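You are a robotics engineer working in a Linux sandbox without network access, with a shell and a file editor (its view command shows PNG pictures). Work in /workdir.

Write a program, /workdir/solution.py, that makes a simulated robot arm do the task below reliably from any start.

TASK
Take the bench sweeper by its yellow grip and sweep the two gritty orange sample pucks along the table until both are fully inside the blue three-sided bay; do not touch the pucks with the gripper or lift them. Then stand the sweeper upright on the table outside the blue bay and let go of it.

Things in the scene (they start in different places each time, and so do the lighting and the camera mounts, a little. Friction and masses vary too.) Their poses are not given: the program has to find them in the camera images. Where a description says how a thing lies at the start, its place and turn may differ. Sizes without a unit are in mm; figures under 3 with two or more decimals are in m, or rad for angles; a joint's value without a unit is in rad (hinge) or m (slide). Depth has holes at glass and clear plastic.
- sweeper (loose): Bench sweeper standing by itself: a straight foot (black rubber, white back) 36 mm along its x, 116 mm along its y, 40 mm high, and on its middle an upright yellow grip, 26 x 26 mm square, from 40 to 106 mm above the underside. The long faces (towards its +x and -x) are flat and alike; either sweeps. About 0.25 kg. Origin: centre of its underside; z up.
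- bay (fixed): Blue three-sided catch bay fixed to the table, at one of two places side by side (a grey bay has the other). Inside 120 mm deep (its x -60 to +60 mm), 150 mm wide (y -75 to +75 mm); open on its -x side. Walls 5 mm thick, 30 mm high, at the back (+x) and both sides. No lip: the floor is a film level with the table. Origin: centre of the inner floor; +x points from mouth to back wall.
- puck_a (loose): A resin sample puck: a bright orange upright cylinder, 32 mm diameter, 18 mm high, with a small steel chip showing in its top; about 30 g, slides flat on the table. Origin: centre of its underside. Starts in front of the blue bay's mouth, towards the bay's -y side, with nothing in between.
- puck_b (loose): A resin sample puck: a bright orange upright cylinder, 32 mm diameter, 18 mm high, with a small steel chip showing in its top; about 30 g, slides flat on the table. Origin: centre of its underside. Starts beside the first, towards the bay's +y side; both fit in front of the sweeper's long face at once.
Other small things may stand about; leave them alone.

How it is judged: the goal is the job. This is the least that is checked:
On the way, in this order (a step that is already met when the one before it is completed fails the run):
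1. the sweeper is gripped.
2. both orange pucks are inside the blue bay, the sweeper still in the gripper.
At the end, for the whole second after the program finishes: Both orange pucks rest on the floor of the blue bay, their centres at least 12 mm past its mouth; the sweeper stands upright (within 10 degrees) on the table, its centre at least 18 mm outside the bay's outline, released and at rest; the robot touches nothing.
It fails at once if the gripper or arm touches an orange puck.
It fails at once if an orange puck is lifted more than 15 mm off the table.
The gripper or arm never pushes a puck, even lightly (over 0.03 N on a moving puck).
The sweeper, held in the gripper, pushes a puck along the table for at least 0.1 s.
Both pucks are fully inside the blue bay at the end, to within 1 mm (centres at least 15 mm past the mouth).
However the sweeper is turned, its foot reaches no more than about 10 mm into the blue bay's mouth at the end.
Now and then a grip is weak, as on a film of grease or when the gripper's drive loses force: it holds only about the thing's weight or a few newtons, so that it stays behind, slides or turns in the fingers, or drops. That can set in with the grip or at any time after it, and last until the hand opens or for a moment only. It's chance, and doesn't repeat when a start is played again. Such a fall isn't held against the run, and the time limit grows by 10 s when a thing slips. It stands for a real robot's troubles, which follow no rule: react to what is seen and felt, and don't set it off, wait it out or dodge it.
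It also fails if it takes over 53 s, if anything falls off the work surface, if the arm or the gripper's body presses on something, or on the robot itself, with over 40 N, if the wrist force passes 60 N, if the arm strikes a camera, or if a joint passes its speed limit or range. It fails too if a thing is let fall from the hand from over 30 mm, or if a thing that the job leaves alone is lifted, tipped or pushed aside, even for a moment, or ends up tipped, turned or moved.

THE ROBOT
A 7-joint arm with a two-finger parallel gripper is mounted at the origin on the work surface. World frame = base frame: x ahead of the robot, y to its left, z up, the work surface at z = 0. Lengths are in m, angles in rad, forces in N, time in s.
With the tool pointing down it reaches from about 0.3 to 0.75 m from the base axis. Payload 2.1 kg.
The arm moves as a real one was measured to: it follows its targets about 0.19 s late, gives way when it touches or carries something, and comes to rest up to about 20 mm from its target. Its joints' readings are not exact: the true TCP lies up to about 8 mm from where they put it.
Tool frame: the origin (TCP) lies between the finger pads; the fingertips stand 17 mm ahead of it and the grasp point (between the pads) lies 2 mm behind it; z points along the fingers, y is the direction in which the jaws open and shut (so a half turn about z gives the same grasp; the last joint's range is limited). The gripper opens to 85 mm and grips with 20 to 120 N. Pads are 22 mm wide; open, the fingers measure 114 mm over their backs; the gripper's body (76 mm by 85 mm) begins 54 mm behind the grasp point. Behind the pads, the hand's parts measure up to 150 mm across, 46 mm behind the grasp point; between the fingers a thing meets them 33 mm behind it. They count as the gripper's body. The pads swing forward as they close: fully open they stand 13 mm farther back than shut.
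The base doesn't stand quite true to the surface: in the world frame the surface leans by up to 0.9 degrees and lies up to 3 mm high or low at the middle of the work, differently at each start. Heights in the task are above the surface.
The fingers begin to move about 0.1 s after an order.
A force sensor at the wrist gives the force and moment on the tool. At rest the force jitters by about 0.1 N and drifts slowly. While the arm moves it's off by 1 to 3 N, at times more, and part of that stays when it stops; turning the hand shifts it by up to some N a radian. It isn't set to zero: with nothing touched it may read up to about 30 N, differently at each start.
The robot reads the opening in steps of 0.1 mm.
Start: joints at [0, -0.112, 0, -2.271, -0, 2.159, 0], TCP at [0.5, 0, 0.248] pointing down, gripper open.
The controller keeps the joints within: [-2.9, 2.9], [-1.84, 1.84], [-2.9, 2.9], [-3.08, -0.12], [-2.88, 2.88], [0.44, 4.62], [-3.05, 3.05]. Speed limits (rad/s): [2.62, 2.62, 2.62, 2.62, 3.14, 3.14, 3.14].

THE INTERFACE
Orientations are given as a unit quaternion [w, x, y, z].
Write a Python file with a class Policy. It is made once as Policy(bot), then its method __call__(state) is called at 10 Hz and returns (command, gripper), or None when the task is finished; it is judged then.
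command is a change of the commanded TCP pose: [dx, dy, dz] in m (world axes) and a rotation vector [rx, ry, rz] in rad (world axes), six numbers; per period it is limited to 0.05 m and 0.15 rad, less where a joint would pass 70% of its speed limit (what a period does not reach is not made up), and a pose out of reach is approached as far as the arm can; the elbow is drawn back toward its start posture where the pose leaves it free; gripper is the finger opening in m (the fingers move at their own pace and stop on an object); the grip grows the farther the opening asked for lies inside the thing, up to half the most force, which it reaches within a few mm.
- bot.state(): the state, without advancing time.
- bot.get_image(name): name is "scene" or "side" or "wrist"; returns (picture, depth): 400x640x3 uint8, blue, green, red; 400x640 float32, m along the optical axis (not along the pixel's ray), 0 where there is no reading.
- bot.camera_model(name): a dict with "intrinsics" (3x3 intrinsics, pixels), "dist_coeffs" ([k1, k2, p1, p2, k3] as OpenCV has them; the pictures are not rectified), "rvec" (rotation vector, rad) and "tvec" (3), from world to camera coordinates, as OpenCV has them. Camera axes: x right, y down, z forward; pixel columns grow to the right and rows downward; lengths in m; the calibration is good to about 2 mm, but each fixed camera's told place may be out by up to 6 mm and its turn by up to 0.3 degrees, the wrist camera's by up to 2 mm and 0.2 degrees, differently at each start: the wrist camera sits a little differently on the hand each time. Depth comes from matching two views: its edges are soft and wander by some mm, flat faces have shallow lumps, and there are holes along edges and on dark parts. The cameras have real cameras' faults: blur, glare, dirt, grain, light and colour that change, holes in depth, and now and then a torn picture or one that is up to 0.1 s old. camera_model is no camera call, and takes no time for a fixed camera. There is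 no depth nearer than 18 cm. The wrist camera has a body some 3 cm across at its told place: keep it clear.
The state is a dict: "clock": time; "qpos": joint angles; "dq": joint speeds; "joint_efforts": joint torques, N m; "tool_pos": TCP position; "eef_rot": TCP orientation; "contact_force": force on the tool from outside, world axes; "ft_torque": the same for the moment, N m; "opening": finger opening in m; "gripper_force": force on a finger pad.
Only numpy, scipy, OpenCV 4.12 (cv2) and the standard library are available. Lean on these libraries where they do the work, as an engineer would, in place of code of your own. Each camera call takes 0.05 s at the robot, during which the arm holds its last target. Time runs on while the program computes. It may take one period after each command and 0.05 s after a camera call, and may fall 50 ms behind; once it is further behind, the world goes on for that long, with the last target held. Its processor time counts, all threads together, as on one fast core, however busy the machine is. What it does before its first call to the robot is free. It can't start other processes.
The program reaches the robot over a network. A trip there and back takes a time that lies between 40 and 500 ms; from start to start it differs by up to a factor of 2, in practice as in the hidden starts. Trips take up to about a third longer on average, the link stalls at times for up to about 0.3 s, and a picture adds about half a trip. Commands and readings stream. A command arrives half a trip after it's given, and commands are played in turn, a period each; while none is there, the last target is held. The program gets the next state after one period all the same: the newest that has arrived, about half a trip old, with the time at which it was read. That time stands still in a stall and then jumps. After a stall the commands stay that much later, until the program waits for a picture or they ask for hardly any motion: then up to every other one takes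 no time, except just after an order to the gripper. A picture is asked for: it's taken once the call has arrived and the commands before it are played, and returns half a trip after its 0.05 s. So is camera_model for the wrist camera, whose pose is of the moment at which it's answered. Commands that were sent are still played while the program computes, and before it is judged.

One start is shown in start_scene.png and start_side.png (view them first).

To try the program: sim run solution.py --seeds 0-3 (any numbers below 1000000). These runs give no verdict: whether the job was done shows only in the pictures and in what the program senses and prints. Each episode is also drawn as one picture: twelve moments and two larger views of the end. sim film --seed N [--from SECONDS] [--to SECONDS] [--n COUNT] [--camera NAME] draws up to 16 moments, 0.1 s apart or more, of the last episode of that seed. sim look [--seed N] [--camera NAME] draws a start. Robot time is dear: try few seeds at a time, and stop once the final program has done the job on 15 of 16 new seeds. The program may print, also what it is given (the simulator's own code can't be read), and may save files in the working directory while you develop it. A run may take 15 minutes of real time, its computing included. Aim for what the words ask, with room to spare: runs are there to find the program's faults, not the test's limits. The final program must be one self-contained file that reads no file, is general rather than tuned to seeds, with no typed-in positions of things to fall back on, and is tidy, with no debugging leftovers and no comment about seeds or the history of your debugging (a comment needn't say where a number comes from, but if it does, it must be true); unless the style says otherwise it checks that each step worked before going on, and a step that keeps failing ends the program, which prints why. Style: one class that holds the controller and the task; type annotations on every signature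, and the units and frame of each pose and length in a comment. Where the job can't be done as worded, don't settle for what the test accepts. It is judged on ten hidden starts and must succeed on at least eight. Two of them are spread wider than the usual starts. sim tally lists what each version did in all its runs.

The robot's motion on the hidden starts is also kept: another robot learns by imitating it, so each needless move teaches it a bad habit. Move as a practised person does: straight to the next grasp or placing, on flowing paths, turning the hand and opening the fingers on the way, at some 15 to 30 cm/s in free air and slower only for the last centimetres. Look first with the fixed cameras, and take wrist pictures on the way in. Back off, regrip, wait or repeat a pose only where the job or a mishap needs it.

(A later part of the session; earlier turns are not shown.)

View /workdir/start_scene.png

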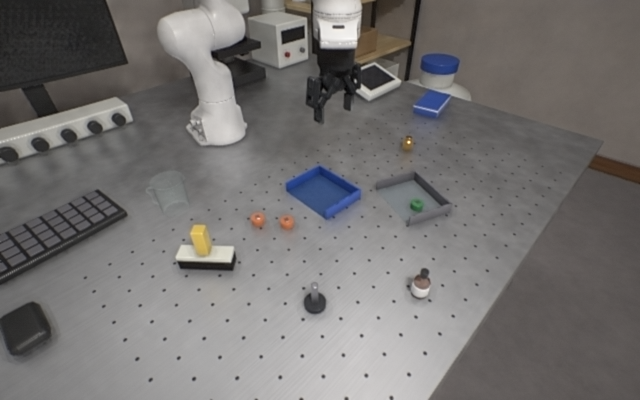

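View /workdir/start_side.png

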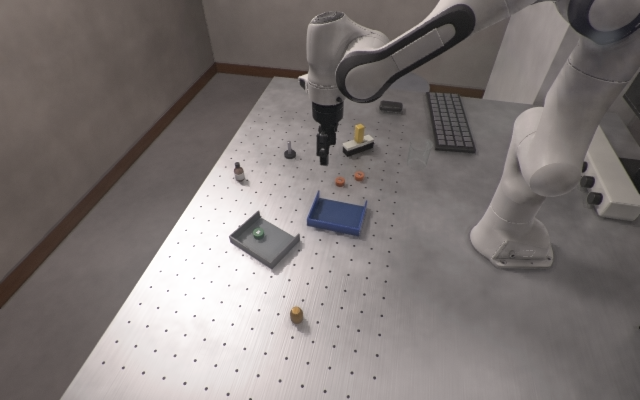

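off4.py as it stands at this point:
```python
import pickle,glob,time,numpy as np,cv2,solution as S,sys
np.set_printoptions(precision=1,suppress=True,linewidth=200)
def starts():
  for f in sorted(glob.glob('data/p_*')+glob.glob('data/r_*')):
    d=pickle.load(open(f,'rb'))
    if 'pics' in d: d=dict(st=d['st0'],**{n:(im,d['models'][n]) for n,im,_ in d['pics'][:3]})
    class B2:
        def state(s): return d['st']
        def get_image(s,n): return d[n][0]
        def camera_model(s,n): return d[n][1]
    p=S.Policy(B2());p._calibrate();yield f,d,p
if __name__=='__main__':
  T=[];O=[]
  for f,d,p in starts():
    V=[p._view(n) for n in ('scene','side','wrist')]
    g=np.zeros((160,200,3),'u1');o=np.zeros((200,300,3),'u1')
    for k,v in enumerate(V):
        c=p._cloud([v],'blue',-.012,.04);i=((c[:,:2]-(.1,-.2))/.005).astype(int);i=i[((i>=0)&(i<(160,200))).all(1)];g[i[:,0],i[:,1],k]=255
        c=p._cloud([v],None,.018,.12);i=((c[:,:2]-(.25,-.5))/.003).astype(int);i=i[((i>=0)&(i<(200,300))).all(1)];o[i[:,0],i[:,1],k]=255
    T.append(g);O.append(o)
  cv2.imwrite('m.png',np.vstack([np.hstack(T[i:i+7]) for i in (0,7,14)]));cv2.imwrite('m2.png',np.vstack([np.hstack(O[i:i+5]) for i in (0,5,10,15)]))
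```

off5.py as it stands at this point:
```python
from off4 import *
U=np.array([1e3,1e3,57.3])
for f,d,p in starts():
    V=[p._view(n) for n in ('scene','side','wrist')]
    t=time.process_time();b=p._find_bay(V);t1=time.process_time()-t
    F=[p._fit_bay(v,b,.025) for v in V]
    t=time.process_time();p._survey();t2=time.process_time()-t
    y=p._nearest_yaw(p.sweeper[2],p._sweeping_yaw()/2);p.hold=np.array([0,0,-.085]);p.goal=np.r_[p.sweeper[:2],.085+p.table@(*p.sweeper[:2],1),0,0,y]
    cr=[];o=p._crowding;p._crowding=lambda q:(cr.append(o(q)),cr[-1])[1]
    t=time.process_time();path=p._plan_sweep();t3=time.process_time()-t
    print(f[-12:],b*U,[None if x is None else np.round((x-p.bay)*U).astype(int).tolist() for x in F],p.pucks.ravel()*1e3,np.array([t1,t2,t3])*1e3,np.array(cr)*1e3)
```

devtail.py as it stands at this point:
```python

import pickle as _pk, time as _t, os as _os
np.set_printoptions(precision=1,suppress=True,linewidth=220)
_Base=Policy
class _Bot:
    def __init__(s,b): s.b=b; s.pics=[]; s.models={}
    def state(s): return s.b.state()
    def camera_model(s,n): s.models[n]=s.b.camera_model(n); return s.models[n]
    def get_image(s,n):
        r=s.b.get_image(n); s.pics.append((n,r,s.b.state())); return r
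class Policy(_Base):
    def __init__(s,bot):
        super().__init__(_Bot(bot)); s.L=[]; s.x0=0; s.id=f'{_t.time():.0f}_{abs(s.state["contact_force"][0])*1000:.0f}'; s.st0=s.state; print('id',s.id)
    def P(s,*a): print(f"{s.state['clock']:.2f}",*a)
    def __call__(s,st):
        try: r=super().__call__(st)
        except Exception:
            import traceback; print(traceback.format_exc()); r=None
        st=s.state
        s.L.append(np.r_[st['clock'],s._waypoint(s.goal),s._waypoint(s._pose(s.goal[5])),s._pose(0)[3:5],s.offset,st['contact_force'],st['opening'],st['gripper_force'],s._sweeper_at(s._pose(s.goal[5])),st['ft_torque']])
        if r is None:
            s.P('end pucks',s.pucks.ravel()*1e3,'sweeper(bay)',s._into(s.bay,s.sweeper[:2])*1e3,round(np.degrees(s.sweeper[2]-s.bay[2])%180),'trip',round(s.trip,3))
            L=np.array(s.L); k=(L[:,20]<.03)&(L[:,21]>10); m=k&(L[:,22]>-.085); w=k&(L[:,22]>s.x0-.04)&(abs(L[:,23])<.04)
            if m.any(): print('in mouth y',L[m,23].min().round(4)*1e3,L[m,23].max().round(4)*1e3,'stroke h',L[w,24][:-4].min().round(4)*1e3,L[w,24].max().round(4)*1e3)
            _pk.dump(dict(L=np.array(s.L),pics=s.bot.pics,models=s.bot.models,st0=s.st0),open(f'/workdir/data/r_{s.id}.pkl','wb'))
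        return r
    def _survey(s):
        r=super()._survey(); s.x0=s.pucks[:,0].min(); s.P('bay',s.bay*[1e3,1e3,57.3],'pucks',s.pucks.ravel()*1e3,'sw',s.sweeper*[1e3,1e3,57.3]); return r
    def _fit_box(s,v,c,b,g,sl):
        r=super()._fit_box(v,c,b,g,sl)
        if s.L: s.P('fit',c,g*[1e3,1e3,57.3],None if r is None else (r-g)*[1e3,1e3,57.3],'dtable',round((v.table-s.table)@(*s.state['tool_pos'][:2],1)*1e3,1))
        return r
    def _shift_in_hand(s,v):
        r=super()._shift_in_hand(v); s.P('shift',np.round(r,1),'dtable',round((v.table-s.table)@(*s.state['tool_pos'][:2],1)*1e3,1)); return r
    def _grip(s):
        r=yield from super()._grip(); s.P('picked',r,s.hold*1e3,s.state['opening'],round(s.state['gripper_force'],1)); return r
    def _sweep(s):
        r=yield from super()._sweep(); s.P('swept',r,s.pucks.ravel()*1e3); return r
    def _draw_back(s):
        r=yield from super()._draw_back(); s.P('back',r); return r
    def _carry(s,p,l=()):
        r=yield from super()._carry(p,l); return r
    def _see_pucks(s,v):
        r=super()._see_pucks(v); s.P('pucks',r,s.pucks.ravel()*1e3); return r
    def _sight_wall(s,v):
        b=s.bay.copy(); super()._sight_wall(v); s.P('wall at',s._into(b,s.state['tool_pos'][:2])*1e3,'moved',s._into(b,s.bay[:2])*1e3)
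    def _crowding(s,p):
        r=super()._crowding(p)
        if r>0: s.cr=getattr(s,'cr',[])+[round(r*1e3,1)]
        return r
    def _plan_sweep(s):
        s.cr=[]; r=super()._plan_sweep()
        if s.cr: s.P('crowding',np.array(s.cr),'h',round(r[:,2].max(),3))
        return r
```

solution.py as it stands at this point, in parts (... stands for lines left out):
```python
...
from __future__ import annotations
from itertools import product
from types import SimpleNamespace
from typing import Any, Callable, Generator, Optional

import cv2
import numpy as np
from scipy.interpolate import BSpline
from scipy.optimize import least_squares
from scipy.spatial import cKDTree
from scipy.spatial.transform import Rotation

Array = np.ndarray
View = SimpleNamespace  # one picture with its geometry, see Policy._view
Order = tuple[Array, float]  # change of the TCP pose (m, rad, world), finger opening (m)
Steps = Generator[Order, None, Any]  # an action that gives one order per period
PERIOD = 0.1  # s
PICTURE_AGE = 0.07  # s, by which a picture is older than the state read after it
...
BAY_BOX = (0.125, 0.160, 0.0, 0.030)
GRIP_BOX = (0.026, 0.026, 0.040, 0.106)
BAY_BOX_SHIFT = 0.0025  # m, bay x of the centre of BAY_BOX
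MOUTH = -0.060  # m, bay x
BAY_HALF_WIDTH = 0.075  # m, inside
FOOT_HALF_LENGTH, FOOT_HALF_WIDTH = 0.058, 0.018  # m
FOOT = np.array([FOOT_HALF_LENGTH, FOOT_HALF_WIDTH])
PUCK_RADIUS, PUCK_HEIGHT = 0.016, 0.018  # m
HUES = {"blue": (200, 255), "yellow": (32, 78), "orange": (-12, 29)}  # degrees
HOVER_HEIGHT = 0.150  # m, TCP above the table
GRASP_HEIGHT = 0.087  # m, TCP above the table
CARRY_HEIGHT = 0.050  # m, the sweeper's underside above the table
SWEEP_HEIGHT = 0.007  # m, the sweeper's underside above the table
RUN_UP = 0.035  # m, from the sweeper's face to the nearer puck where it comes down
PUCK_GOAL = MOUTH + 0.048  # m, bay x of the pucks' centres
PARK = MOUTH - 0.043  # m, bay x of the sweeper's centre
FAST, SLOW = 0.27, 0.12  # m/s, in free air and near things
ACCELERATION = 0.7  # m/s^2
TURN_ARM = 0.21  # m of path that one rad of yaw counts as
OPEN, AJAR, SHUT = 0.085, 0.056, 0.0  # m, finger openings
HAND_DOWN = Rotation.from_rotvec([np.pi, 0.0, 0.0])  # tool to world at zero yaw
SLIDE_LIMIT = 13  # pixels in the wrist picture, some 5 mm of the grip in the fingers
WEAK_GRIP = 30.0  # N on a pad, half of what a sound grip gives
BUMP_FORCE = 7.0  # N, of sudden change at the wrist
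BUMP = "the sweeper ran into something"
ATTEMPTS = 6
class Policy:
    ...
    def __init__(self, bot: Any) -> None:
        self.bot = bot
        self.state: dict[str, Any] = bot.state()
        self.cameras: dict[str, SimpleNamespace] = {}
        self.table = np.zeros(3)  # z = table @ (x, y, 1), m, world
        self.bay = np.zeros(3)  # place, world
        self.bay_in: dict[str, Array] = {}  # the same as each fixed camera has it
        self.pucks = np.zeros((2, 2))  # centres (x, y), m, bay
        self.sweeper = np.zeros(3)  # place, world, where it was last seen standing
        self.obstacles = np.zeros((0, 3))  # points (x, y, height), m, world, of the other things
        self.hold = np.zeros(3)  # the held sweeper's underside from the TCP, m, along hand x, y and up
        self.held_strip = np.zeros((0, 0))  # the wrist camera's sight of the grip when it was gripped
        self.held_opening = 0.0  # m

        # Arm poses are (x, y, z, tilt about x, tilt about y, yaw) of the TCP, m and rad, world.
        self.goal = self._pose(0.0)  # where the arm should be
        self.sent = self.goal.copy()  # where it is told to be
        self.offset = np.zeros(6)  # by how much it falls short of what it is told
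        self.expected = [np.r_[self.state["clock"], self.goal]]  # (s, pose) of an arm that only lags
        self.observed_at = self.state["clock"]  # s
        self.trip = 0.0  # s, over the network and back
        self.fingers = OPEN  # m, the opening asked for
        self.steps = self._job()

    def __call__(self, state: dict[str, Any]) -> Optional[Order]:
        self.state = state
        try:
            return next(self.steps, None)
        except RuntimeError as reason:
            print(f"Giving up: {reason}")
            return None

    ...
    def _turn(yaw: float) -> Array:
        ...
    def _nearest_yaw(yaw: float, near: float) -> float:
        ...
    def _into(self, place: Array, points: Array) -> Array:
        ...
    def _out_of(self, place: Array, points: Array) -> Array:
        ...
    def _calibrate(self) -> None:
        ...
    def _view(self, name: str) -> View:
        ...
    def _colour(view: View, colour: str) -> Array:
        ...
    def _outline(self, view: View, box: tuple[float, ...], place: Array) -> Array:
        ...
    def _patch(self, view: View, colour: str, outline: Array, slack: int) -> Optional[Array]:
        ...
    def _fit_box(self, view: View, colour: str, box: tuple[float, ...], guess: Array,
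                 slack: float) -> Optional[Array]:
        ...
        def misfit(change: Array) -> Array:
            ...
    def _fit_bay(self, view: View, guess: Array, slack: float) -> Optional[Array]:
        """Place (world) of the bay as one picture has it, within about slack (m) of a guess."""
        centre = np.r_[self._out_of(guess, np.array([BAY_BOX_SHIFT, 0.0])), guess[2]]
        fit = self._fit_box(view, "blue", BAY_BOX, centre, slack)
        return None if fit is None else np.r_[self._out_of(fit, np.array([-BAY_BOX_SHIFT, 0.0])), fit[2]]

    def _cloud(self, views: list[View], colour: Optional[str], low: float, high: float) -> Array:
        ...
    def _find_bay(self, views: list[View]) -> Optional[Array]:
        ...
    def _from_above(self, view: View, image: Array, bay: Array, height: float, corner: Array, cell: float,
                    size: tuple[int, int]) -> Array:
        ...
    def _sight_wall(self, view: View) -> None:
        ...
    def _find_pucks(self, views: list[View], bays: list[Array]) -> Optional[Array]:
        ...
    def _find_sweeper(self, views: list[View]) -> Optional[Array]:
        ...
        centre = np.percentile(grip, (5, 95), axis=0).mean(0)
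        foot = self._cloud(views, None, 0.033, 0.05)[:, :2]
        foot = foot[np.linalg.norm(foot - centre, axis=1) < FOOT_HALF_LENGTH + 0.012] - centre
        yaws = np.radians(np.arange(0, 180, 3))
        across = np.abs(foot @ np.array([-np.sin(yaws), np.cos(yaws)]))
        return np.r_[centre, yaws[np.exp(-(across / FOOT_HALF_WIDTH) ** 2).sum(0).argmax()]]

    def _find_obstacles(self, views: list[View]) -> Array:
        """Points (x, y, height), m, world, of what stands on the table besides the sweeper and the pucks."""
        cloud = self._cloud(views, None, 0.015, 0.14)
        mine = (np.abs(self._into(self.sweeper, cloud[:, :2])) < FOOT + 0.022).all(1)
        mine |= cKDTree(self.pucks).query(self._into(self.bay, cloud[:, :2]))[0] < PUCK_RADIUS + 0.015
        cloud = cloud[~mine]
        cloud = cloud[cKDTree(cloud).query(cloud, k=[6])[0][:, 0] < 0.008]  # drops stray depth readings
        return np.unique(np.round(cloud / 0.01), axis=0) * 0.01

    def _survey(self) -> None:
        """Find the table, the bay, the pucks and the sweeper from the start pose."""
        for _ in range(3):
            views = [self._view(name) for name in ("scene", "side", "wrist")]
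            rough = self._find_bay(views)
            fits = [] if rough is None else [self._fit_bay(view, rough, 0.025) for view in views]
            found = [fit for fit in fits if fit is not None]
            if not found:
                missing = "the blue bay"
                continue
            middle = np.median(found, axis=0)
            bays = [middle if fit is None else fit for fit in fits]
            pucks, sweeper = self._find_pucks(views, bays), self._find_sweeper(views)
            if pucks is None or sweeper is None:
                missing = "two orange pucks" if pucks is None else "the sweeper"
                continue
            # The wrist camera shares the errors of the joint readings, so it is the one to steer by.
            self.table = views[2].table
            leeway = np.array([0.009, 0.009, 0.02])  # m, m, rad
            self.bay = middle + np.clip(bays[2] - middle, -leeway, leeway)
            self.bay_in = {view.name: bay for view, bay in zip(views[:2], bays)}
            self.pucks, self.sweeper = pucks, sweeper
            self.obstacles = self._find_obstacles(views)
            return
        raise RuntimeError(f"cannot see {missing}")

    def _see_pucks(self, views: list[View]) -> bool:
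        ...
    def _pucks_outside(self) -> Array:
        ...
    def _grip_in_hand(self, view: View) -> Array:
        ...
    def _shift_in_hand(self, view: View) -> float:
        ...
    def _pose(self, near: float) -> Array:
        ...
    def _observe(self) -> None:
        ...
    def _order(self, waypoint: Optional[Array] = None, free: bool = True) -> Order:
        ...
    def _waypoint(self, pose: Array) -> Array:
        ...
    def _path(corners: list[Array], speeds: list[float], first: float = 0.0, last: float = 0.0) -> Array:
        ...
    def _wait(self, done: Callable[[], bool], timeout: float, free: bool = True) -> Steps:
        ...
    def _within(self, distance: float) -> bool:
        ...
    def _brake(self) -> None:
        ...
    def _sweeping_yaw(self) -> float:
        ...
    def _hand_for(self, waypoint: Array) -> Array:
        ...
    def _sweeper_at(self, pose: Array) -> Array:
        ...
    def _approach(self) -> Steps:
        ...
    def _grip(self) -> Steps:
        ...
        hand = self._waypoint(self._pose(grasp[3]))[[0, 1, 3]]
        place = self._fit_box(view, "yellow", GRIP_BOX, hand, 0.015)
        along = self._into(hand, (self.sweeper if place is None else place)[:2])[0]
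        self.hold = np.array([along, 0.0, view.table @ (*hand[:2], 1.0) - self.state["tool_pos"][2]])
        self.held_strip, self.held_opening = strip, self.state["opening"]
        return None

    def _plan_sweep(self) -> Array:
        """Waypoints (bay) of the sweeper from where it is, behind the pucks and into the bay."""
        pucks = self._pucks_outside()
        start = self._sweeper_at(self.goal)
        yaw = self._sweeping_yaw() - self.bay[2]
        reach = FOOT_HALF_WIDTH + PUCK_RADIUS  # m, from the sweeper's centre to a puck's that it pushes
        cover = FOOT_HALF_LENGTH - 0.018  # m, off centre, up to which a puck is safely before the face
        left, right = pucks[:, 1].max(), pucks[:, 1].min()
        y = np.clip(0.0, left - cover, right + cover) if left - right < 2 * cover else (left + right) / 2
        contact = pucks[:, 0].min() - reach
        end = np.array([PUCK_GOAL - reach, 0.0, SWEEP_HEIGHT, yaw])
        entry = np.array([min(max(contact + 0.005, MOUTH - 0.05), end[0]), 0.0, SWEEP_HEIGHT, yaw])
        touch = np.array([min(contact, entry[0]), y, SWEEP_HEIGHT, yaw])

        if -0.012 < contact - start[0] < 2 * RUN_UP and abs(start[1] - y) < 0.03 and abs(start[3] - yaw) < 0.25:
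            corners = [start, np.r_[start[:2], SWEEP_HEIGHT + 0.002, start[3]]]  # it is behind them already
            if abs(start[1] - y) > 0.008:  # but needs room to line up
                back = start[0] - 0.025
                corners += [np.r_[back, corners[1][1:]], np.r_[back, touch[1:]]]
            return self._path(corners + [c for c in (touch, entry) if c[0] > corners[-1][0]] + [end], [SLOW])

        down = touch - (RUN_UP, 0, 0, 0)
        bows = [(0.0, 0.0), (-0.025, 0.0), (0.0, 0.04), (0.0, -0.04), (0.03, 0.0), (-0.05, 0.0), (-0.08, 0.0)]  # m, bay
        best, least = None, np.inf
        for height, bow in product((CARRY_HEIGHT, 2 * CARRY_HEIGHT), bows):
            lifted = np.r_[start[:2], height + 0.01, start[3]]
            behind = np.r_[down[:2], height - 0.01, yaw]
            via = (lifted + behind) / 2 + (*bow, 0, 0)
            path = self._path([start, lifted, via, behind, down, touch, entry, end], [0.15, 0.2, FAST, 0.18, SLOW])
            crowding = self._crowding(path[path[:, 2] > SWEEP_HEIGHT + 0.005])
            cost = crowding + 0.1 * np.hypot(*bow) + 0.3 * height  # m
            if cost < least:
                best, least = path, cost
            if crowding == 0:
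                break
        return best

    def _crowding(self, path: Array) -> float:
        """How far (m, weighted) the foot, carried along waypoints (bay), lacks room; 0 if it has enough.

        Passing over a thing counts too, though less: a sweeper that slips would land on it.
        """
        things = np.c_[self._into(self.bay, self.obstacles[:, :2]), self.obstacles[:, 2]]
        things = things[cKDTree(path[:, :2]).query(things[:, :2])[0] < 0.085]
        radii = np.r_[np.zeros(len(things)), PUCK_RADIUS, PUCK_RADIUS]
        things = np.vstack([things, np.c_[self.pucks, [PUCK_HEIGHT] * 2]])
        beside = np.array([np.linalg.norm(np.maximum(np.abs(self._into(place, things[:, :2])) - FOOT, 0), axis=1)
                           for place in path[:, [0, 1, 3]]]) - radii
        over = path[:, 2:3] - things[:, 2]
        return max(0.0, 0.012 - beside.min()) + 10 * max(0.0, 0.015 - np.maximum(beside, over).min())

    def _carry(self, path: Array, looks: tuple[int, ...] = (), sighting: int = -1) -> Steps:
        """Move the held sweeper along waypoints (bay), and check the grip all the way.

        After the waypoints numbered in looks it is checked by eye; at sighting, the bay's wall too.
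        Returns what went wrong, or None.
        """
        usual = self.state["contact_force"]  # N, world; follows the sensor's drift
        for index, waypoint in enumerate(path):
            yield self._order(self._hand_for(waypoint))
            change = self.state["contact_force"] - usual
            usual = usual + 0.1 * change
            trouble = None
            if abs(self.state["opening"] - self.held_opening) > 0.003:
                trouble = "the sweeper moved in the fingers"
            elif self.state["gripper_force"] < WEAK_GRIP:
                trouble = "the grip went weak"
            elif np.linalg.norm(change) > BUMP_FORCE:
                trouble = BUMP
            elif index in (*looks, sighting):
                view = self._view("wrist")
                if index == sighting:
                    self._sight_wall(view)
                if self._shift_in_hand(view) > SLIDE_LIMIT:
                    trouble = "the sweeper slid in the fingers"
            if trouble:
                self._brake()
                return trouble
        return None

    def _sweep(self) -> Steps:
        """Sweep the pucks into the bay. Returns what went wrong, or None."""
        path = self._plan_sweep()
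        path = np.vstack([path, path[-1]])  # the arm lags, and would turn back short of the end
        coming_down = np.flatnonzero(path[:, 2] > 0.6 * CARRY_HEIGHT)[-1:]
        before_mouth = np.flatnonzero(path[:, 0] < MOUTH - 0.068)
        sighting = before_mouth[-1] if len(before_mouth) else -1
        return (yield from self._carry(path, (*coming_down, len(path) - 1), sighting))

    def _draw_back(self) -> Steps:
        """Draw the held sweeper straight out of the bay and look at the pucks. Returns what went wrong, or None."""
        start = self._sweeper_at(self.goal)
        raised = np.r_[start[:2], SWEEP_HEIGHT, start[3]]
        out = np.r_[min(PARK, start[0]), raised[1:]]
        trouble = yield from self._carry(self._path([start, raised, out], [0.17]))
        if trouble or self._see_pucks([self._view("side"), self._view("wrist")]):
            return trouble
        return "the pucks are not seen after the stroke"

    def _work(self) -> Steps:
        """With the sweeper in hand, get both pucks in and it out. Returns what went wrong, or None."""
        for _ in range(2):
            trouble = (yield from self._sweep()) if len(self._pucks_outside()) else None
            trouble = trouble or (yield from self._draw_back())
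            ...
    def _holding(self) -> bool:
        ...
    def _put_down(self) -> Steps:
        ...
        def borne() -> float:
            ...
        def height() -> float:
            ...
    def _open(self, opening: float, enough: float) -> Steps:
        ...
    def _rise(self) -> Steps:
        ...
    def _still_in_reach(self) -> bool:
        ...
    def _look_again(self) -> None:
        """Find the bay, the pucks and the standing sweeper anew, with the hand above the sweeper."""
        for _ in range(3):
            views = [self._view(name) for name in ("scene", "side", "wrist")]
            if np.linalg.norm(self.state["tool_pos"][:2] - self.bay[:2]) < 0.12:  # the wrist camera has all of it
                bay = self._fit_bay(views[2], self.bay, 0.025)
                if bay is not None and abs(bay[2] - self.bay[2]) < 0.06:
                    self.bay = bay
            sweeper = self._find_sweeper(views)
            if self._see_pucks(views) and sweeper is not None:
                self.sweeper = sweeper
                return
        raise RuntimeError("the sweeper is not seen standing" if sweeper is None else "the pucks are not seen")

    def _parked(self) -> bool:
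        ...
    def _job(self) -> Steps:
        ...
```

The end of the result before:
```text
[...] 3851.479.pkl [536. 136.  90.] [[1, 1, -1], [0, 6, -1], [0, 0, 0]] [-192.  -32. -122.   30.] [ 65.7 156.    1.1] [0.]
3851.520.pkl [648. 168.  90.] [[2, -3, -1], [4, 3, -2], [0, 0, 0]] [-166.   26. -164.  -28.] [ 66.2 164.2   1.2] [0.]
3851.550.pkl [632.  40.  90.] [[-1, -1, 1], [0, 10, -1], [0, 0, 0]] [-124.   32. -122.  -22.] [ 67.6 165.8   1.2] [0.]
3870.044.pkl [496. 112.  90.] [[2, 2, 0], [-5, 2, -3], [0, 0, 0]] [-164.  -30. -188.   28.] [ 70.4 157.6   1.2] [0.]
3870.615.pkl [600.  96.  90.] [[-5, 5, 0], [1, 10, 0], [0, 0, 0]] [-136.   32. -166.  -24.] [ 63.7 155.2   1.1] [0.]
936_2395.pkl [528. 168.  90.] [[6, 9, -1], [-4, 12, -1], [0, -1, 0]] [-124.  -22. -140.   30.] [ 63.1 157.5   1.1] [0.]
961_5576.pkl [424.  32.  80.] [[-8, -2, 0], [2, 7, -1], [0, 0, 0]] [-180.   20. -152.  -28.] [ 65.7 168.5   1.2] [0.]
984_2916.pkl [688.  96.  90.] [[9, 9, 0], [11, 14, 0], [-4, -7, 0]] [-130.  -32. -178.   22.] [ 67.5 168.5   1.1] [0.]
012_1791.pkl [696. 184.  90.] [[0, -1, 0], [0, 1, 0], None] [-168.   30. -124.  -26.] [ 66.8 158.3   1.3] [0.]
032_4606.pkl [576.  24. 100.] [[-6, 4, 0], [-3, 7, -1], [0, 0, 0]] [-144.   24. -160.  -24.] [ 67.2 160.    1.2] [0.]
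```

```bash
cd /workdir; cat > off6.py <<'E'
from off4 import *
for f,d,p in starts():
    if '4067.637' not in f: continue
    p._survey();V=[p._view(n) for n in ('scene','side','wrist')]
    y=p._nearest_yaw(p.sweeper[2],p._sweeping_yaw()/2);p.hold=np.array([0,0,-.085]);p.goal=np.r_[p.sweeper[:2],.085+p.table@(*p.sweeper[:2],1),0,0,y]
    path=p._plan_sweep();im=np.zeros((700,1300,3),'u1');X=lambda q:tuple(int(v) for v in ((q[0]+.55)*2000,(.15-q[1])*2000))
    for w in path:
        c=p._out_of(w[[0,1,3]],np.array([[1,1],[1,-1],[-1,-1],[-1,1]])*S.FOOT);cv2.polylines(im,[np.array([X(q) for q in c])],True,(90,90,90) if w[2]>.035 else (0,200,200))
    for k,v in enumerate(V):
        for q in p._into(p.bay,p._cloud([v],None,.015,.14)[:,:2]): cv2.circle(im,X(q),1,[(255,80,0),(0,255,0),(0,0,255)][k],-1)
    for q in p.pucks: cv2.circle(im,X(q),32,(0,128,255))
    cv2.imwrite('m.png',im)
E
python3 off6.py
```

View /workdir/m.png

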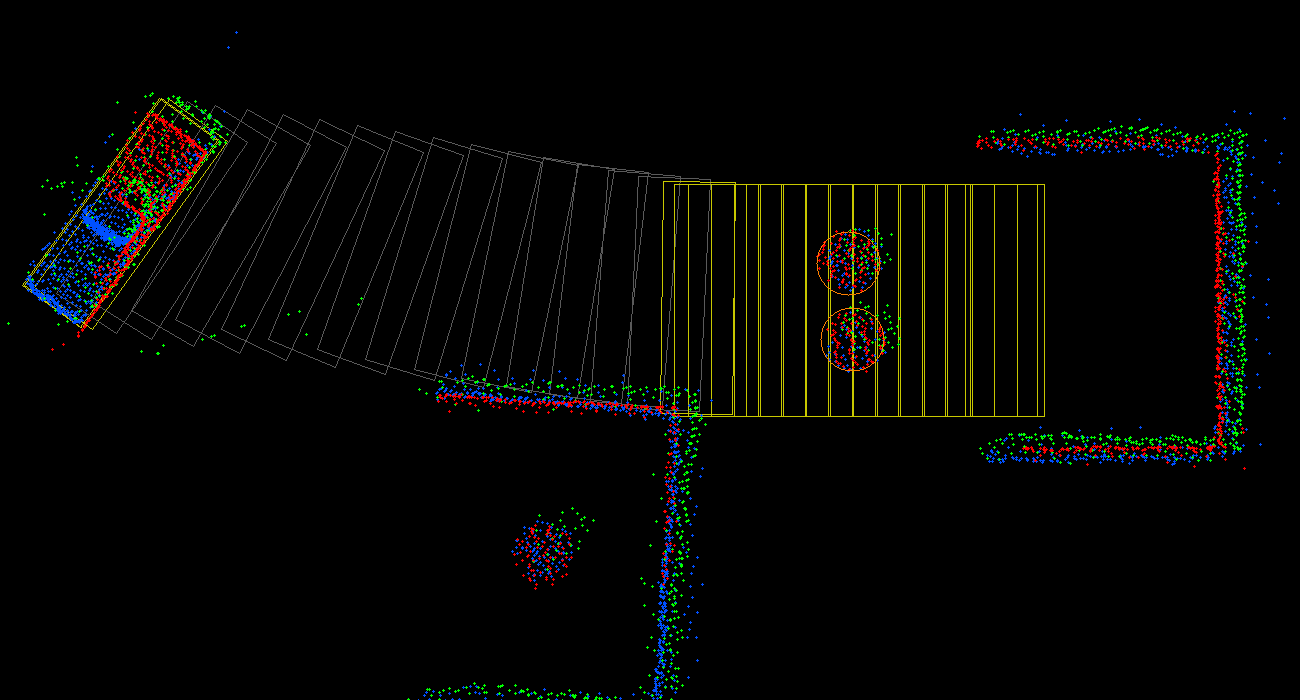

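```bash
cd /workdir; python3 - <<'E'
s=open('solution.py').read()
def rep(a,b):
    global s
    assert s.count(a)==1,a
    s=s.replace(a,b)
def between(a,b,new):
    global s
    i=s.index(a);j=s.index(b,i);s=s[:i]+new+s[j:]
between("    def _find_obstacles(","    def _survey(",'''    def _find_obstacles(self, views: list[View], bays: list[Array]) -> Array:
        """Points (x, y, height), m, bay, of what stands on the table besides the sweeper and the pucks."""
        clouds = [self._cloud([view], None, 0.015, 0.14) for view in views]
        cloud = np.vstack([np.c_[self._into(bay, part[:, :2]), part[:, 2]] for bay, part in zip(bays, clouds)])
        mine = (np.abs(self._into(self.sweeper, np.vstack(clouds)[:, :2])) < FOOT + 0.022).all(1)
        mine |= cKDTree(self.pucks).query(cloud[:, :2])[0] < PUCK_RADIUS + 0.015
        cloud = cloud[~mine]
        cloud = cloud[cKDTree(cloud).query(cloud, k=[7])[0][:, 0] < 0.007]  # drops stray depth readings
        return np.unique(np.round(cloud / 0.005), axis=0) * 0.005

''')
rep("points (x, y, height), m, world, of the other","points (x, y, height), m, bay, of the other")
between("            fits = [] if rough is None","            if not found:",'''            fits = [None] if rough is None else [self._fit_bay(view, rough, 0.025) for view in views]
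            found = [fit for fit in fits if fit is not None]
''')
between("            middle = np.median(found","            pucks, sweeper =",'''            middle = np.median(found, axis=0)
            bays = [middle if fit is None else fit for fit in fits]
''')
between("            self.table = views[2].table","            self.bay_in = {",'''            self.table = views[2].table
            self.bay = np.r_[bays[2][:2], middle[2]]
''')
rep("self._find_obstacles(views)","self._find_obstacles(views, bays)")
rep("""        fit = self._fit_box(view, "blue", BAY_BOX, centre, slack)
""","""        outline = self._outline(view, BAY_BOX, centre).astype(np.float32)
        frame = np.array([[0, 0], [640, 0], [640, 400], [0, 400]], np.float32)
        if cv2.intersectConvexConvex(outline, frame)[0] < 0.9 * cv2.contourArea(outline):
            return None
        fit = self._fit_box(view, "blue", BAY_BOX, centre, slack)
        if fit is not None and (np.linalg.norm(fit[:2] - centre[:2]) > slack or abs(fit[2] - centre[2]) > 0.2):
            return None
""")
rep("""            if np.linalg.norm(self.state["tool_pos"][:2] - self.bay[:2]) < 0.12:  # the wrist camera has all of it
                bay = self._fit_bay(views[2], self.bay, 0.025)
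                if bay is not None and abs(bay[2] - self.bay[2]) < 0.06:
                    self.bay = bay
""","""            bay = self._fit_bay(views[2], self.bay, 0.025)
            if bay is not None and abs(bay[2] - self.bay[2]) < 0.06:
                self.bay = bay
""")
between("    def _plan_sweep(","    def _carry(",'''    def _crowding(self, path: Array) -> float:
        """How far (m, weighted) the foot lacks room at waypoints (bay); 0 if it has enough.

        Passing over a thing counts too, though less: a sweeper that slips would land on it.
        """
        things = self.obstacles[cKDTree(path[:, :2]).query(self.obstacles[:, :2])[0] < 0.085]
        radii = np.r_[np.zeros(len(things)), PUCK_RADIUS, PUCK_RADIUS]
        things = np.vstack([things, np.c_[self.pucks, [PUCK_HEIGHT] * 2]])
        beyond = np.array([np.abs(self._into(place, things[:, :2])) - FOOT for place in path[:, [0, 1, 3]]])
        beside = np.linalg.norm(np.maximum(beyond, 0), axis=2) + np.minimum(beyond.max(2), 0) - radii
        over = path[:, 2:3] - things[:, 2]
        return max(0.0, 0.012 - beside.min()) + 10 * max(0.0, 0.015 - np.maximum(beside, over).min())

    def _plan_sweep(self) -> Array:
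        """Waypoints (bay) of the sweeper from where it is, behind the pucks and into the bay."""
        pucks = self._pucks_outside()
        start = self._sweeper_at(self.goal)
        yaw = self._sweeping_yaw() - self.bay[2]

        def low(x: float, y: float) -> Array:
            """The waypoint (bay) of the stroke at (x, y), m."""
            return np.array([x, y, SWEEP_HEIGHT, yaw])

        reach = FOOT_HALF_WIDTH + PUCK_RADIUS  # m, from the sweeper's centre to a puck's that it pushes
        cover = FOOT_HALF_LENGTH - 0.016  # m, off centre, up to which a puck is safely before the face
        middle = (pucks[:, 1].max() + pucks[:, 1].min()) / 2  # m, bay y
        play = max(0.0, cover - np.ptp(pucks[:, 1]) / 2)  # m, to either side of it
        line = np.clip(0.0, middle - play, middle + play)  # m, bay y
        end = low(PUCK_GOAL - reach, 0.0)
        contact = min(pucks[:, 0].min() - reach, end[0] - 0.01)  # m, bay x
        entry = low(max(contact + 0.005, MOUTH - 0.05), 0.0)

        if -0.012 < contact - start[0] < 2 * RUN_UP and abs(start[1] - line) < 0.03 and abs(start[3] - yaw) < 0.25:
            corners = [start, np.r_[start[:2], SWEEP_HEIGHT + 0.002, start[3]]]  # it is behind the pucks already
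            if abs(start[1] - line) > 0.008 and start[0] > contact - 0.02:  # but needs room to line up
                corners += [corners[1] - (0.025, 0, 0, 0), low(start[0] - 0.025, line)]
            ahead = [corner for corner in (low(contact, line), entry) if corner[0] > corners[-1][0]]
            return self._path(corners + ahead + [end], [SLOW])

        _, run_up, y = min(
            (self._crowding(low(contact - run_up, y)[None]) + 0.5 * abs(y - line) + 0.5 * (RUN_UP - run_up), run_up, y)
            for run_up, y in product((RUN_UP, 0.025, 0.016), (line, *np.linspace(middle - play, middle + play, 7))))
        down = low(contact - run_up, y)
        landing = SLOW * run_up / RUN_UP  # m/s, so that it is down before it meets a puck
        bows = [(0.0, 0.0), (-0.025, 0.0), (0.0, 0.04), (0.0, -0.04), (0.03, 0.0), (-0.05, 0.0), (-0.08, 0.0)]  # m, bay
        best, least = None, np.inf
        for height, bow in product(CARRY_HEIGHT * np.array([1, 1.4, 2]), bows):
            lifted = np.r_[start[:2], height + 0.01, start[3]]
            behind = np.r_[down[:2], height - 0.01, yaw]
            via = (lifted + behind) / 2 + (*bow, 0, 0)
            path = self._path([start, lifted, via, behind, down, low(contact, y), entry, end],
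                              [0.15, 0.2, FAST, 1.5 * landing, landing, landing, SLOW])
            lagging = start + lfilter([0.45], [1, -0.55], path - start, axis=0)  # as the arm will follow it
            crowding = self._crowding(lagging[lagging[:, 2] > PUCK_HEIGHT - 0.003])
            cost = crowding + 0.1 * np.hypot(*bow) + 0.3 * height  # m
            if cost < least:
                best, least = path, cost
            if crowding == 0:
                break
        return best

''')
rep("from scipy.spatial import","from scipy.signal import lfilter\nfrom scipy.spatial import")
open('solution.py','w').write(s)
E
sed -i 's/np.array(cr)\*1e3/np.array(cr[24:])*1e3,path[:,2].max().round(3)/' off5.py; python3 off5.py; python3 off6.py
```

View /workdir/m.png

```text
3227.608.pkl [488.  88.  80.] [[-6, 5, 0], [4, 11, 0], [0, 0, 1]] [-148.  -24. -148.   24.] [ 66.  180.6  12.1] [0.] 0.054
3227.646.pkl [552. 216.  90.] [[-3, -1, 0], [-3, 2, -1], [0, 0, 0]] [-158.  -20. -138.   32.] [ 79.  169.4  11.3] [0.] 0.055
3227.652.pkl [576. 128.  90.] [[-2, 2, 0], [0, 10, 0], [0, 0, 0]] [-192.  -26. -154.   30.] [ 71.8 171.5  11.3] [0.] 0.055
3227.665.pkl [640. 168. 100.] [[2, -1, 0], [0, 3, -1], [0, 0, 0]] [-138.   24. -198.  -22.] [ 76.8 168.8  11.1] [0.] 0.055
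3232.282.pkl [632.  40.  90.] [[-1, -2, 1], [0, 10, -1], [0, 0, 0]] [-124.   30. -122.  -24.] [ 71.9 169.7  11. ] [0.] 0.055
3232.425.pkl [536. 136.  90.] [[0, 1, 0], [-1, 7, -1], [0, 0, 1]] [-192.  -32. -122.   30.] [ 66.7 166.7  10.9] [0.] 0.055
3233.661.pkl [488. 112.  90.] [[1, 2, 0], [-6, 3, -4], [0, 0, 0]] [-164.  -30. -188.   26.] [ 74.5 168.5  11.8] [0.] 0.055
3233.832.pkl [648. 168.  90.] [[2, -2, 0], [4, 3, -1], [0, 0, 2]] [-166.   24. -164.  -28.] [ 70.1 167.5  11.7] [0.] 0.055
3237.332.pkl [600.  96.  90.] [[-6, 5, 0], [1, 10, 0], [0, 0, 0]] [-136.   32. -168.  -26.] [ 73.  175.1   9.7] [0.] 0.055
3237.627.pkl [528. 168.  80.] [[6, 10, 0], [-4, 13, 0], [0, 0, 1]] [-124.  -22. -140.   30.] [ 71.1 169.6  10.2] [0.] 0.055
3238.760.pkl [432.  32.  80.] [[-8, -2, 0], [2, 8, -2], [0, 0, 0]] [-152.  -28. -180.   20.] [ 74.  173.3  11.1] [0.] 0.055
4067.637.pkl [560. 232.  80.] [[1, 5, 0], [-4, 10, -1], [0, 0, 0]] [-126.   18. -124.  -20.] [ 66.6 164.6  48.8] [141.  125.1 113.5 130.  119.  133.  140.1  63.   60.8  53.4  75.2  54.7  68.4  57.   37.4  35.3  29.   46.4  33.5  38.2  35. ] 0.105
3851.479.pkl [536. 136.  90.] [[1, 1, 0], [0, 6, 0], [0, 0, 1]] [-192.  -32. -122.   30.] [ 73.7 159.8  11. ] [0.] 0.055
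3851.520.pkl [648. 168.  90.] [[2, -3, 0], [4, 3, 0], [0, 0, 2]] [-166.   26. -164.  -28.] [ 69.  176.1  11.9] [0.] 0.055
3851.550.pkl [632.  40.  90.] [[-1, -1, 1], [0, 10, -1], [0, 0, 0]] [-124.   32. -122.  -22.] [ 75.6 176.5  10.6] [0.] 0.055
3870.044.pkl [496. 112.  90.] [[2, 2, 0], [-5, 2, -3], [0, 0, 0]] [-164.  -30. -188.   28.] [ 77.7 178.6  13.1] [0.] 0.055
3870.615.pkl [600.  96.  90.] [[-5, 5, 0], [1, 10, 0], [0, 0, 0]] [-136.   32. -166.  -24.] [ 70.2 181.8  10.7] [0.] 0.055
936_2395.pkl [528. 168.  90.] [[6, 10, 0], [-4, 13, 0], [0, 0, 1]] [-124.  -22. -140.   30.] [ 67.2 166.1   9.7] [0.] 0.055
961_5576.pkl [424.  32.  80.] [[-5, -4, 1], [5, 4, -1], None] [-182.   18. -154.  -30.] [ 65.3 161.4  11.7] [0.] 0.055
984_2916.pkl [688.  96.  90.] [[-1, -3, 0], [1, 3, 0], None] [-136.  -32. -186.   24.] [ 67.8 146.   11.1] [0.] 0.054
012_1791.pkl [696. 184.  90.] [[0, -1, 0], [0, 1, 0], None] [-168.   30. -124.  -26.] [ 66.4 148.6  11.1] [0.] 0.055
032_4606.pkl [576.  24. 100.] [[-6, 4, 0], [-3, 7, -1], [0, 0, 0]] [-144.   24. -160.  -24.] [ 65.3 169.1  10.7] [0.] 0.055
```

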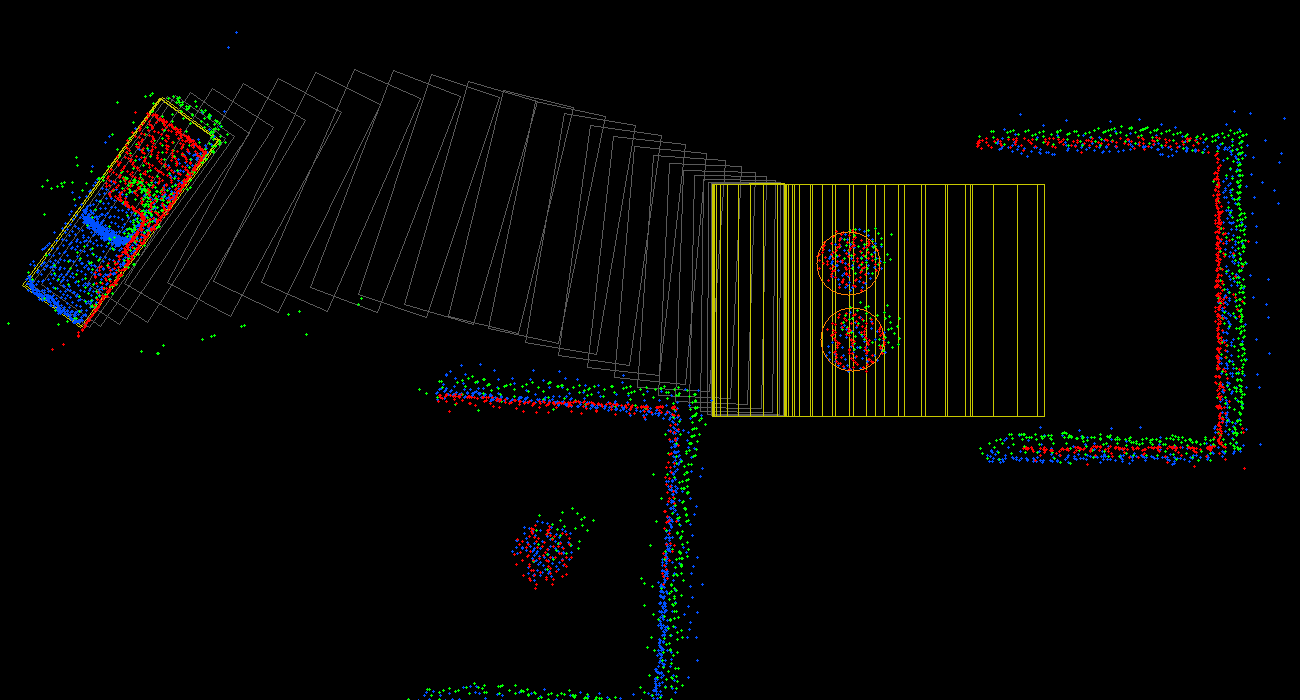

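```bash
cd /workdir; python3 - <<'E'
s=open('solution.py').read()
i=s.index("        _, run_up, y = min(");j=s.index("        down = low(")
s=s[:i]+'''        def tightness(landing: tuple[float, float]) -> float:
            """Cost (m) of coming down with this run-up and bay y (m); the lagging arm comes down a little short."""
            spots = np.array([low(contact - landing[0] - short, landing[1]) for short in (0.0, 0.012)])
            return self._crowding(spots) + 0.5 * abs(landing[1] - line) + 0.5 * (RUN_UP - landing[0])

        lines = (line, *np.linspace(middle - play, middle + play, 7))
        run_up, y = min(product((RUN_UP, 0.025, 0.016), lines), key=tightness)
'''+s[j:]
s=s.replace("        landing = SLOW * run_up","        gentle = SLOW * run_up").replace("1.5 * landing, landing, landing,","1.5 * gentle, gentle, gentle,")
open('solution.py','w').write(s)
t=open('devtail.py').read().replace("if r>0: s.cr","if r>0 and len(p)>2: s.cr");open('devtail.py','w').write(t)
t=open('inj.py').read().replace("    def __call__","""    def _sight_wall(s,v):
        if MODE=='bay' and not hasattr(s,'sk'): s.sk=1; return
        super()._sight_wall(v)
    def __call__""").replace("w[2]>.052","w[2]>.044").replace("[0,.022]","[0,.026]");open('inj.py','w').write(t)
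E
cat solution.py devtail.py > dev.py; sim run dev.py --seeds 15-15;  sim run dev.py --seeds 12-12; i=16; for m in bay weakcarry; do (cat solution.py devtail.py; echo "MODE='$m'"; cat inj.py) > dev_$m.py; echo == $m; sim run dev_$m.py --seeds $i | grep -v "fit yellow"; i=$((i+1)); done; sim film --seed 15 --from 4.5 --to 9 --n 12 --camera wrist
```

```text
seed 15: stopped at 8.16 s: the program stopped with an error, or used up its computing time (8.16 s, 0.12 s of it while the program computed)
  peaks (forces smoothed over 0.04 s; joint_speed as a share of its limit): {'wrist_N': 1.22, 'joint_speed': 0.16}
  printed:
    Traceback (most recent call last):
      File "/workdir/dev.py", line 798, in __call__
        _pk.dump(dict(L=np.array(s.L),pics=s.bot.pics,models=s.bot.models,st0=s.st0),open(f'/workdir/data/r_{s.id}.pkl','wb'))
        ~~~~~~~~^^^^^^^^^^^^^^^^^^^^^^^^^^^^^^^^^^^^^^^^^^^^^^^^^^^^^^^^^^^^^^^^^^^^^^^^^^^^^^^^^^^^^^^^^^^^^^^^^^^^^^^^^^^^^^
    OSError: [Errno 27] File too large
    id 1799214258_1634
    0.39 bay [561.3 221.1  84.3] pucks [-126.   18. -124.  -20.] sw [ 469.7 -263.   138. ]
    2.23 fit yellow [ 467.9 -263.4  141. ] None dtable -0.4
    2.36 fit yellow [ 467.1 -264.5  138. ] None dtable 0.5
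    2.48 fit yellow [ 464.7 -264.1  138. ] None dtable -0.4
    Mishap: the wrist camera does not find the grip.
    2.94 pucks True [-128.   18. -124.  -18.]
    3.27 fit yellow [ 468.4 -264.9  138. ] None dtable -1.2
    3.38 fit yellow [ 467.8 -264.9  141. ] None dtable -1.2
    3.51 fit yellow [ 468.  -264.5  141. ] None dtable -1.2
    Mishap: the wrist camera does not find the grip.
    3.97 pucks True [-128.   18. -124.  -18.]
    4.29 fit yellow [ 467.6 -264.5  141. ] None dtable -1.1
    4.41 fit yellow [ 467.4 -263.   141. ] None dtable -1.2
    4.53 fit yellow [ 467.7 -264.5  138. ] None dtable -1.3
    Mishap: the wrist camera does not find the grip.
    5.00 pucks True [-128.   18. -124.  -18.]
    5.22 fit yellow [ 467.6 -262.1  144. ] None dtable -1.2
    5.35 fit yellow [ 467.6 -263.9  144. ] None dtable -1.2
    5.47 fit yellow [ 467.1 -263.5  141. ] None dtable -1.2
    Mishap: the wrist camera does not find the grip.
    5.94 pucks True [-128.   18. -124.  -18.]
    6.16 fit yellow [ 466.7 -264.   138. ] None dtable -1.2
    6.28 fit yellow [ 467. -264.  141.] None dtable -1.2
    6.40 fit yellow [ 467.1 -264.   141. ] None dtable -1.2
    Mishap: the wrist camera does not find the grip.
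    7.11 pucks True [-128.   18. -124.  -18.]
    7.33 fit yellow [ 467.3 -263.4  141. ] None dtable -1.2
    7.45 fit yellow [ 466.6 -264.3  138. ] None dtable -1.2
    7.57 fit yellow [ 467.6 -263.7  141. ] None dtable -1.2
    Mishap: the wrist camera does not find the grip.
    8.03 pucks True [-128.   18. -124.  -18.]
    Giving up: not done after 6 attempts
    8.13 end pucks [-128.   18. -124.  -18.] sweeper(bay) [-491.6   43.8] 54 trip 0.04
seed 15 drawn, picture: /workdir/pics/film_30_15.png
1 run
seed 12: ran (4.53 s, 0.12 s of it while the program computed)
  peaks (forces smoothed over 0.04 s; joint_speed as a share of its limit): {'wrist_N': 2.69, 'joint_speed': 0.32}
  printed:
    id 1799214286_2916
    0.36 bay [690.4 103.3  85.4] pucks [-136.  -32. -186.   24.] sw [ 674.3 -198.5   18. ]
    2.10 fit yellow [ 669.7 -203.    21. ] [ 3.9 -0.2 -3. ] dtable -0.9
    3.22 fit yellow [ 677.3 -203.1   18.1] [-2.5 -3.4  0.3] dtable -0.6
    3.22 picked None [ -3.5   0.  -82.2] 0.025326 60.0
    Traceback (most recent call last):
      File "/workdir/dev.py", line 789, in __call__
        try: r=super().__call__(st)
               ~~~~~~~~~~~~~~~~^^^^
      File "/workdir/dev.py", line 94, in __call__
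        return next(self.steps, None)
      File "/workdir/dev.py", line 755, in _job
        trouble = yield from self._work()
                  ^^^^^^^^^^^^^^^^^^^^^^^
      File "/workdir/dev.py", line 673, in _work
        trouble = (yield from self._sweep()) if len(self._pucks_outside()) else None
                   ^^^^^^^^^^^^^^^^^^^^^^^^
      File "/workdir/dev.py", line 811, in _sweep
        r=yield from super()._sweep(); s.P('swept',r,s.pucks.ravel()*1e3); return r
          ^^^^^^^^^^^^^^^^^^^^^^^^^^^
      File "/workdir/dev.py", line 658, in _sweep
        return (yield from self._carry(path, (*coming_down, len(path) - 1), sighting))
                           ~~~~~~~~~~~^^^^^^^^^^^^^^^^^^^^^^^^^^^^^^^^^^^^^^^^^^^^^^^
    TypeError: Policy._carry() takes from 2 to 3 positional arguments but 4 were given
    
    3.22 end pucks [-136.  -32. -186.   24.] sweeper(bay) [-306.9   -7.7] 113 trip 0.04
seed 12 drawn, picture: /workdir/pics/film_31_12.png
1 run
== bay
seed 16: ran (4.74 s, 0.12 s of it while the program computed)
  peaks (forces smoothed over 0.04 s; joint_speed as a share of its limit): {'wrist_N': 2.96, 'joint_speed': 0.39}
  printed:
    id 1799214296_4088
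    0.37 bay [649.7 126.6  88.6] pucks [-146.   32. -138.  -30.] sw [ 391.7 -166.6   69. ]
    3.42 picked None [ -0.1   0.  -85.1] 0.025326 63.6
    Traceback (most recent call last):
      File "/workdir/dev_bay.py", line 789, in __call__
        try: r=super().__call__(st)
               ~~~~~~~~~~~~~~~~^^^^
      File "/workdir/dev_bay.py", line 94, in __call__
        return next(self.steps, None)
      File "/workdir/dev_bay.py", line 755, in _job
        trouble = yield from self._work()
                  ^^^^^^^^^^^^^^^^^^^^^^^
      File "/workdir/dev_bay.py", line 673, in _work
        trouble = (yield from self._sweep()) if len(self._pucks_outside()) else None
                   ^^^^^^^^^^^^^^^^^^^^^^^^
      File "/workdir/dev_bay.py", line 811, in _sweep
        r=yield from super()._sweep(); s.P('swept',r,s.pucks.ravel()*1e3); return r
          ^^^^^^^^^^^^^^^^^^^^^^^^^^^
      File "/workdir/dev_bay.py", line 658, in _sweep
        return (yield from self._carry(path, (*coming_down, len(path) - 1), sighting))
                           ~~~~~~~~~~~^^^^^^^^^^^^^^^^^^^^^^^^^^^^^^^^^^^^^^^^^^^^^^^
    TypeError: Policy._carry() takes from 2 to 3 positional arguments but 4 were given
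    
    3.42 end pucks [-146.   32. -138.  -30.] sweeper(bay) [-302.3  227.7] 162 trip 0.04
seed 16 drawn, picture: /workdir/pics/film_32_16.png
1 run
== weakcarry
seed 17: ran (5.14 s, 0.12 s of it while the program computed)
  peaks (forces smoothed over 0.04 s; joint_speed as a share of its limit): {'wrist_N': 4.31, 'joint_speed': 0.39}
  printed:
    id 1799214308_9346
    0.37 bay [501.2  74.6  88.8] pucks [-200.  -28. -122.   30.] sw [ 398.6 -330.7   75. ]
    3.83 picked None [  0.2   0.  -82.6] 0.025326 59.3
    Traceback (most recent call last):
      File "/workdir/dev_weakcarry.py", line 789, in __call__
        try: r=super().__call__(st)
               ~~~~~~~~~~~~~~~~^^^^
      File "/workdir/dev_weakcarry.py", line 94, in __call__
        return next(self.steps, None)
      File "/workdir/dev_weakcarry.py", line 755, in _job
        trouble = yield from self._work()
                  ^^^^^^^^^^^^^^^^^^^^^^^
      File "/workdir/dev_weakcarry.py", line 673, in _work
        trouble = (yield from self._sweep()) if len(self._pucks_outside()) else None
                   ^^^^^^^^^^^^^^^^^^^^^^^^
      File "/workdir/dev_weakcarry.py", line 811, in _sweep
        r=yield from super()._sweep(); s.P('swept',r,s.pucks.ravel()*1e3); return r
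          ^^^^^^^^^^^^^^^^^^^^^^^^^^^
      File "/workdir/dev_weakcarry.py", line 658, in _sweep
        return (yield from self._carry(path, (*coming_down, len(path) - 1), sighting))
                           ~~~~~~~~~~~^^^^^^^^^^^^^^^^^^^^^^^^^^^^^^^^^^^^^^^^^^^^^^^
    TypeError: Policy._carry() takes from 2 to 3 positional arguments but 4 were given
    
    3.83 end pucks [-200.  -28. -122.   30.] sweeper(bay) [-411.3   97.1] 167 trip 0.04
seed 17 drawn, picture: /workdir/pics/film_33_17.png
1 run
picture: /workdir/pics/part_1_15.png
```

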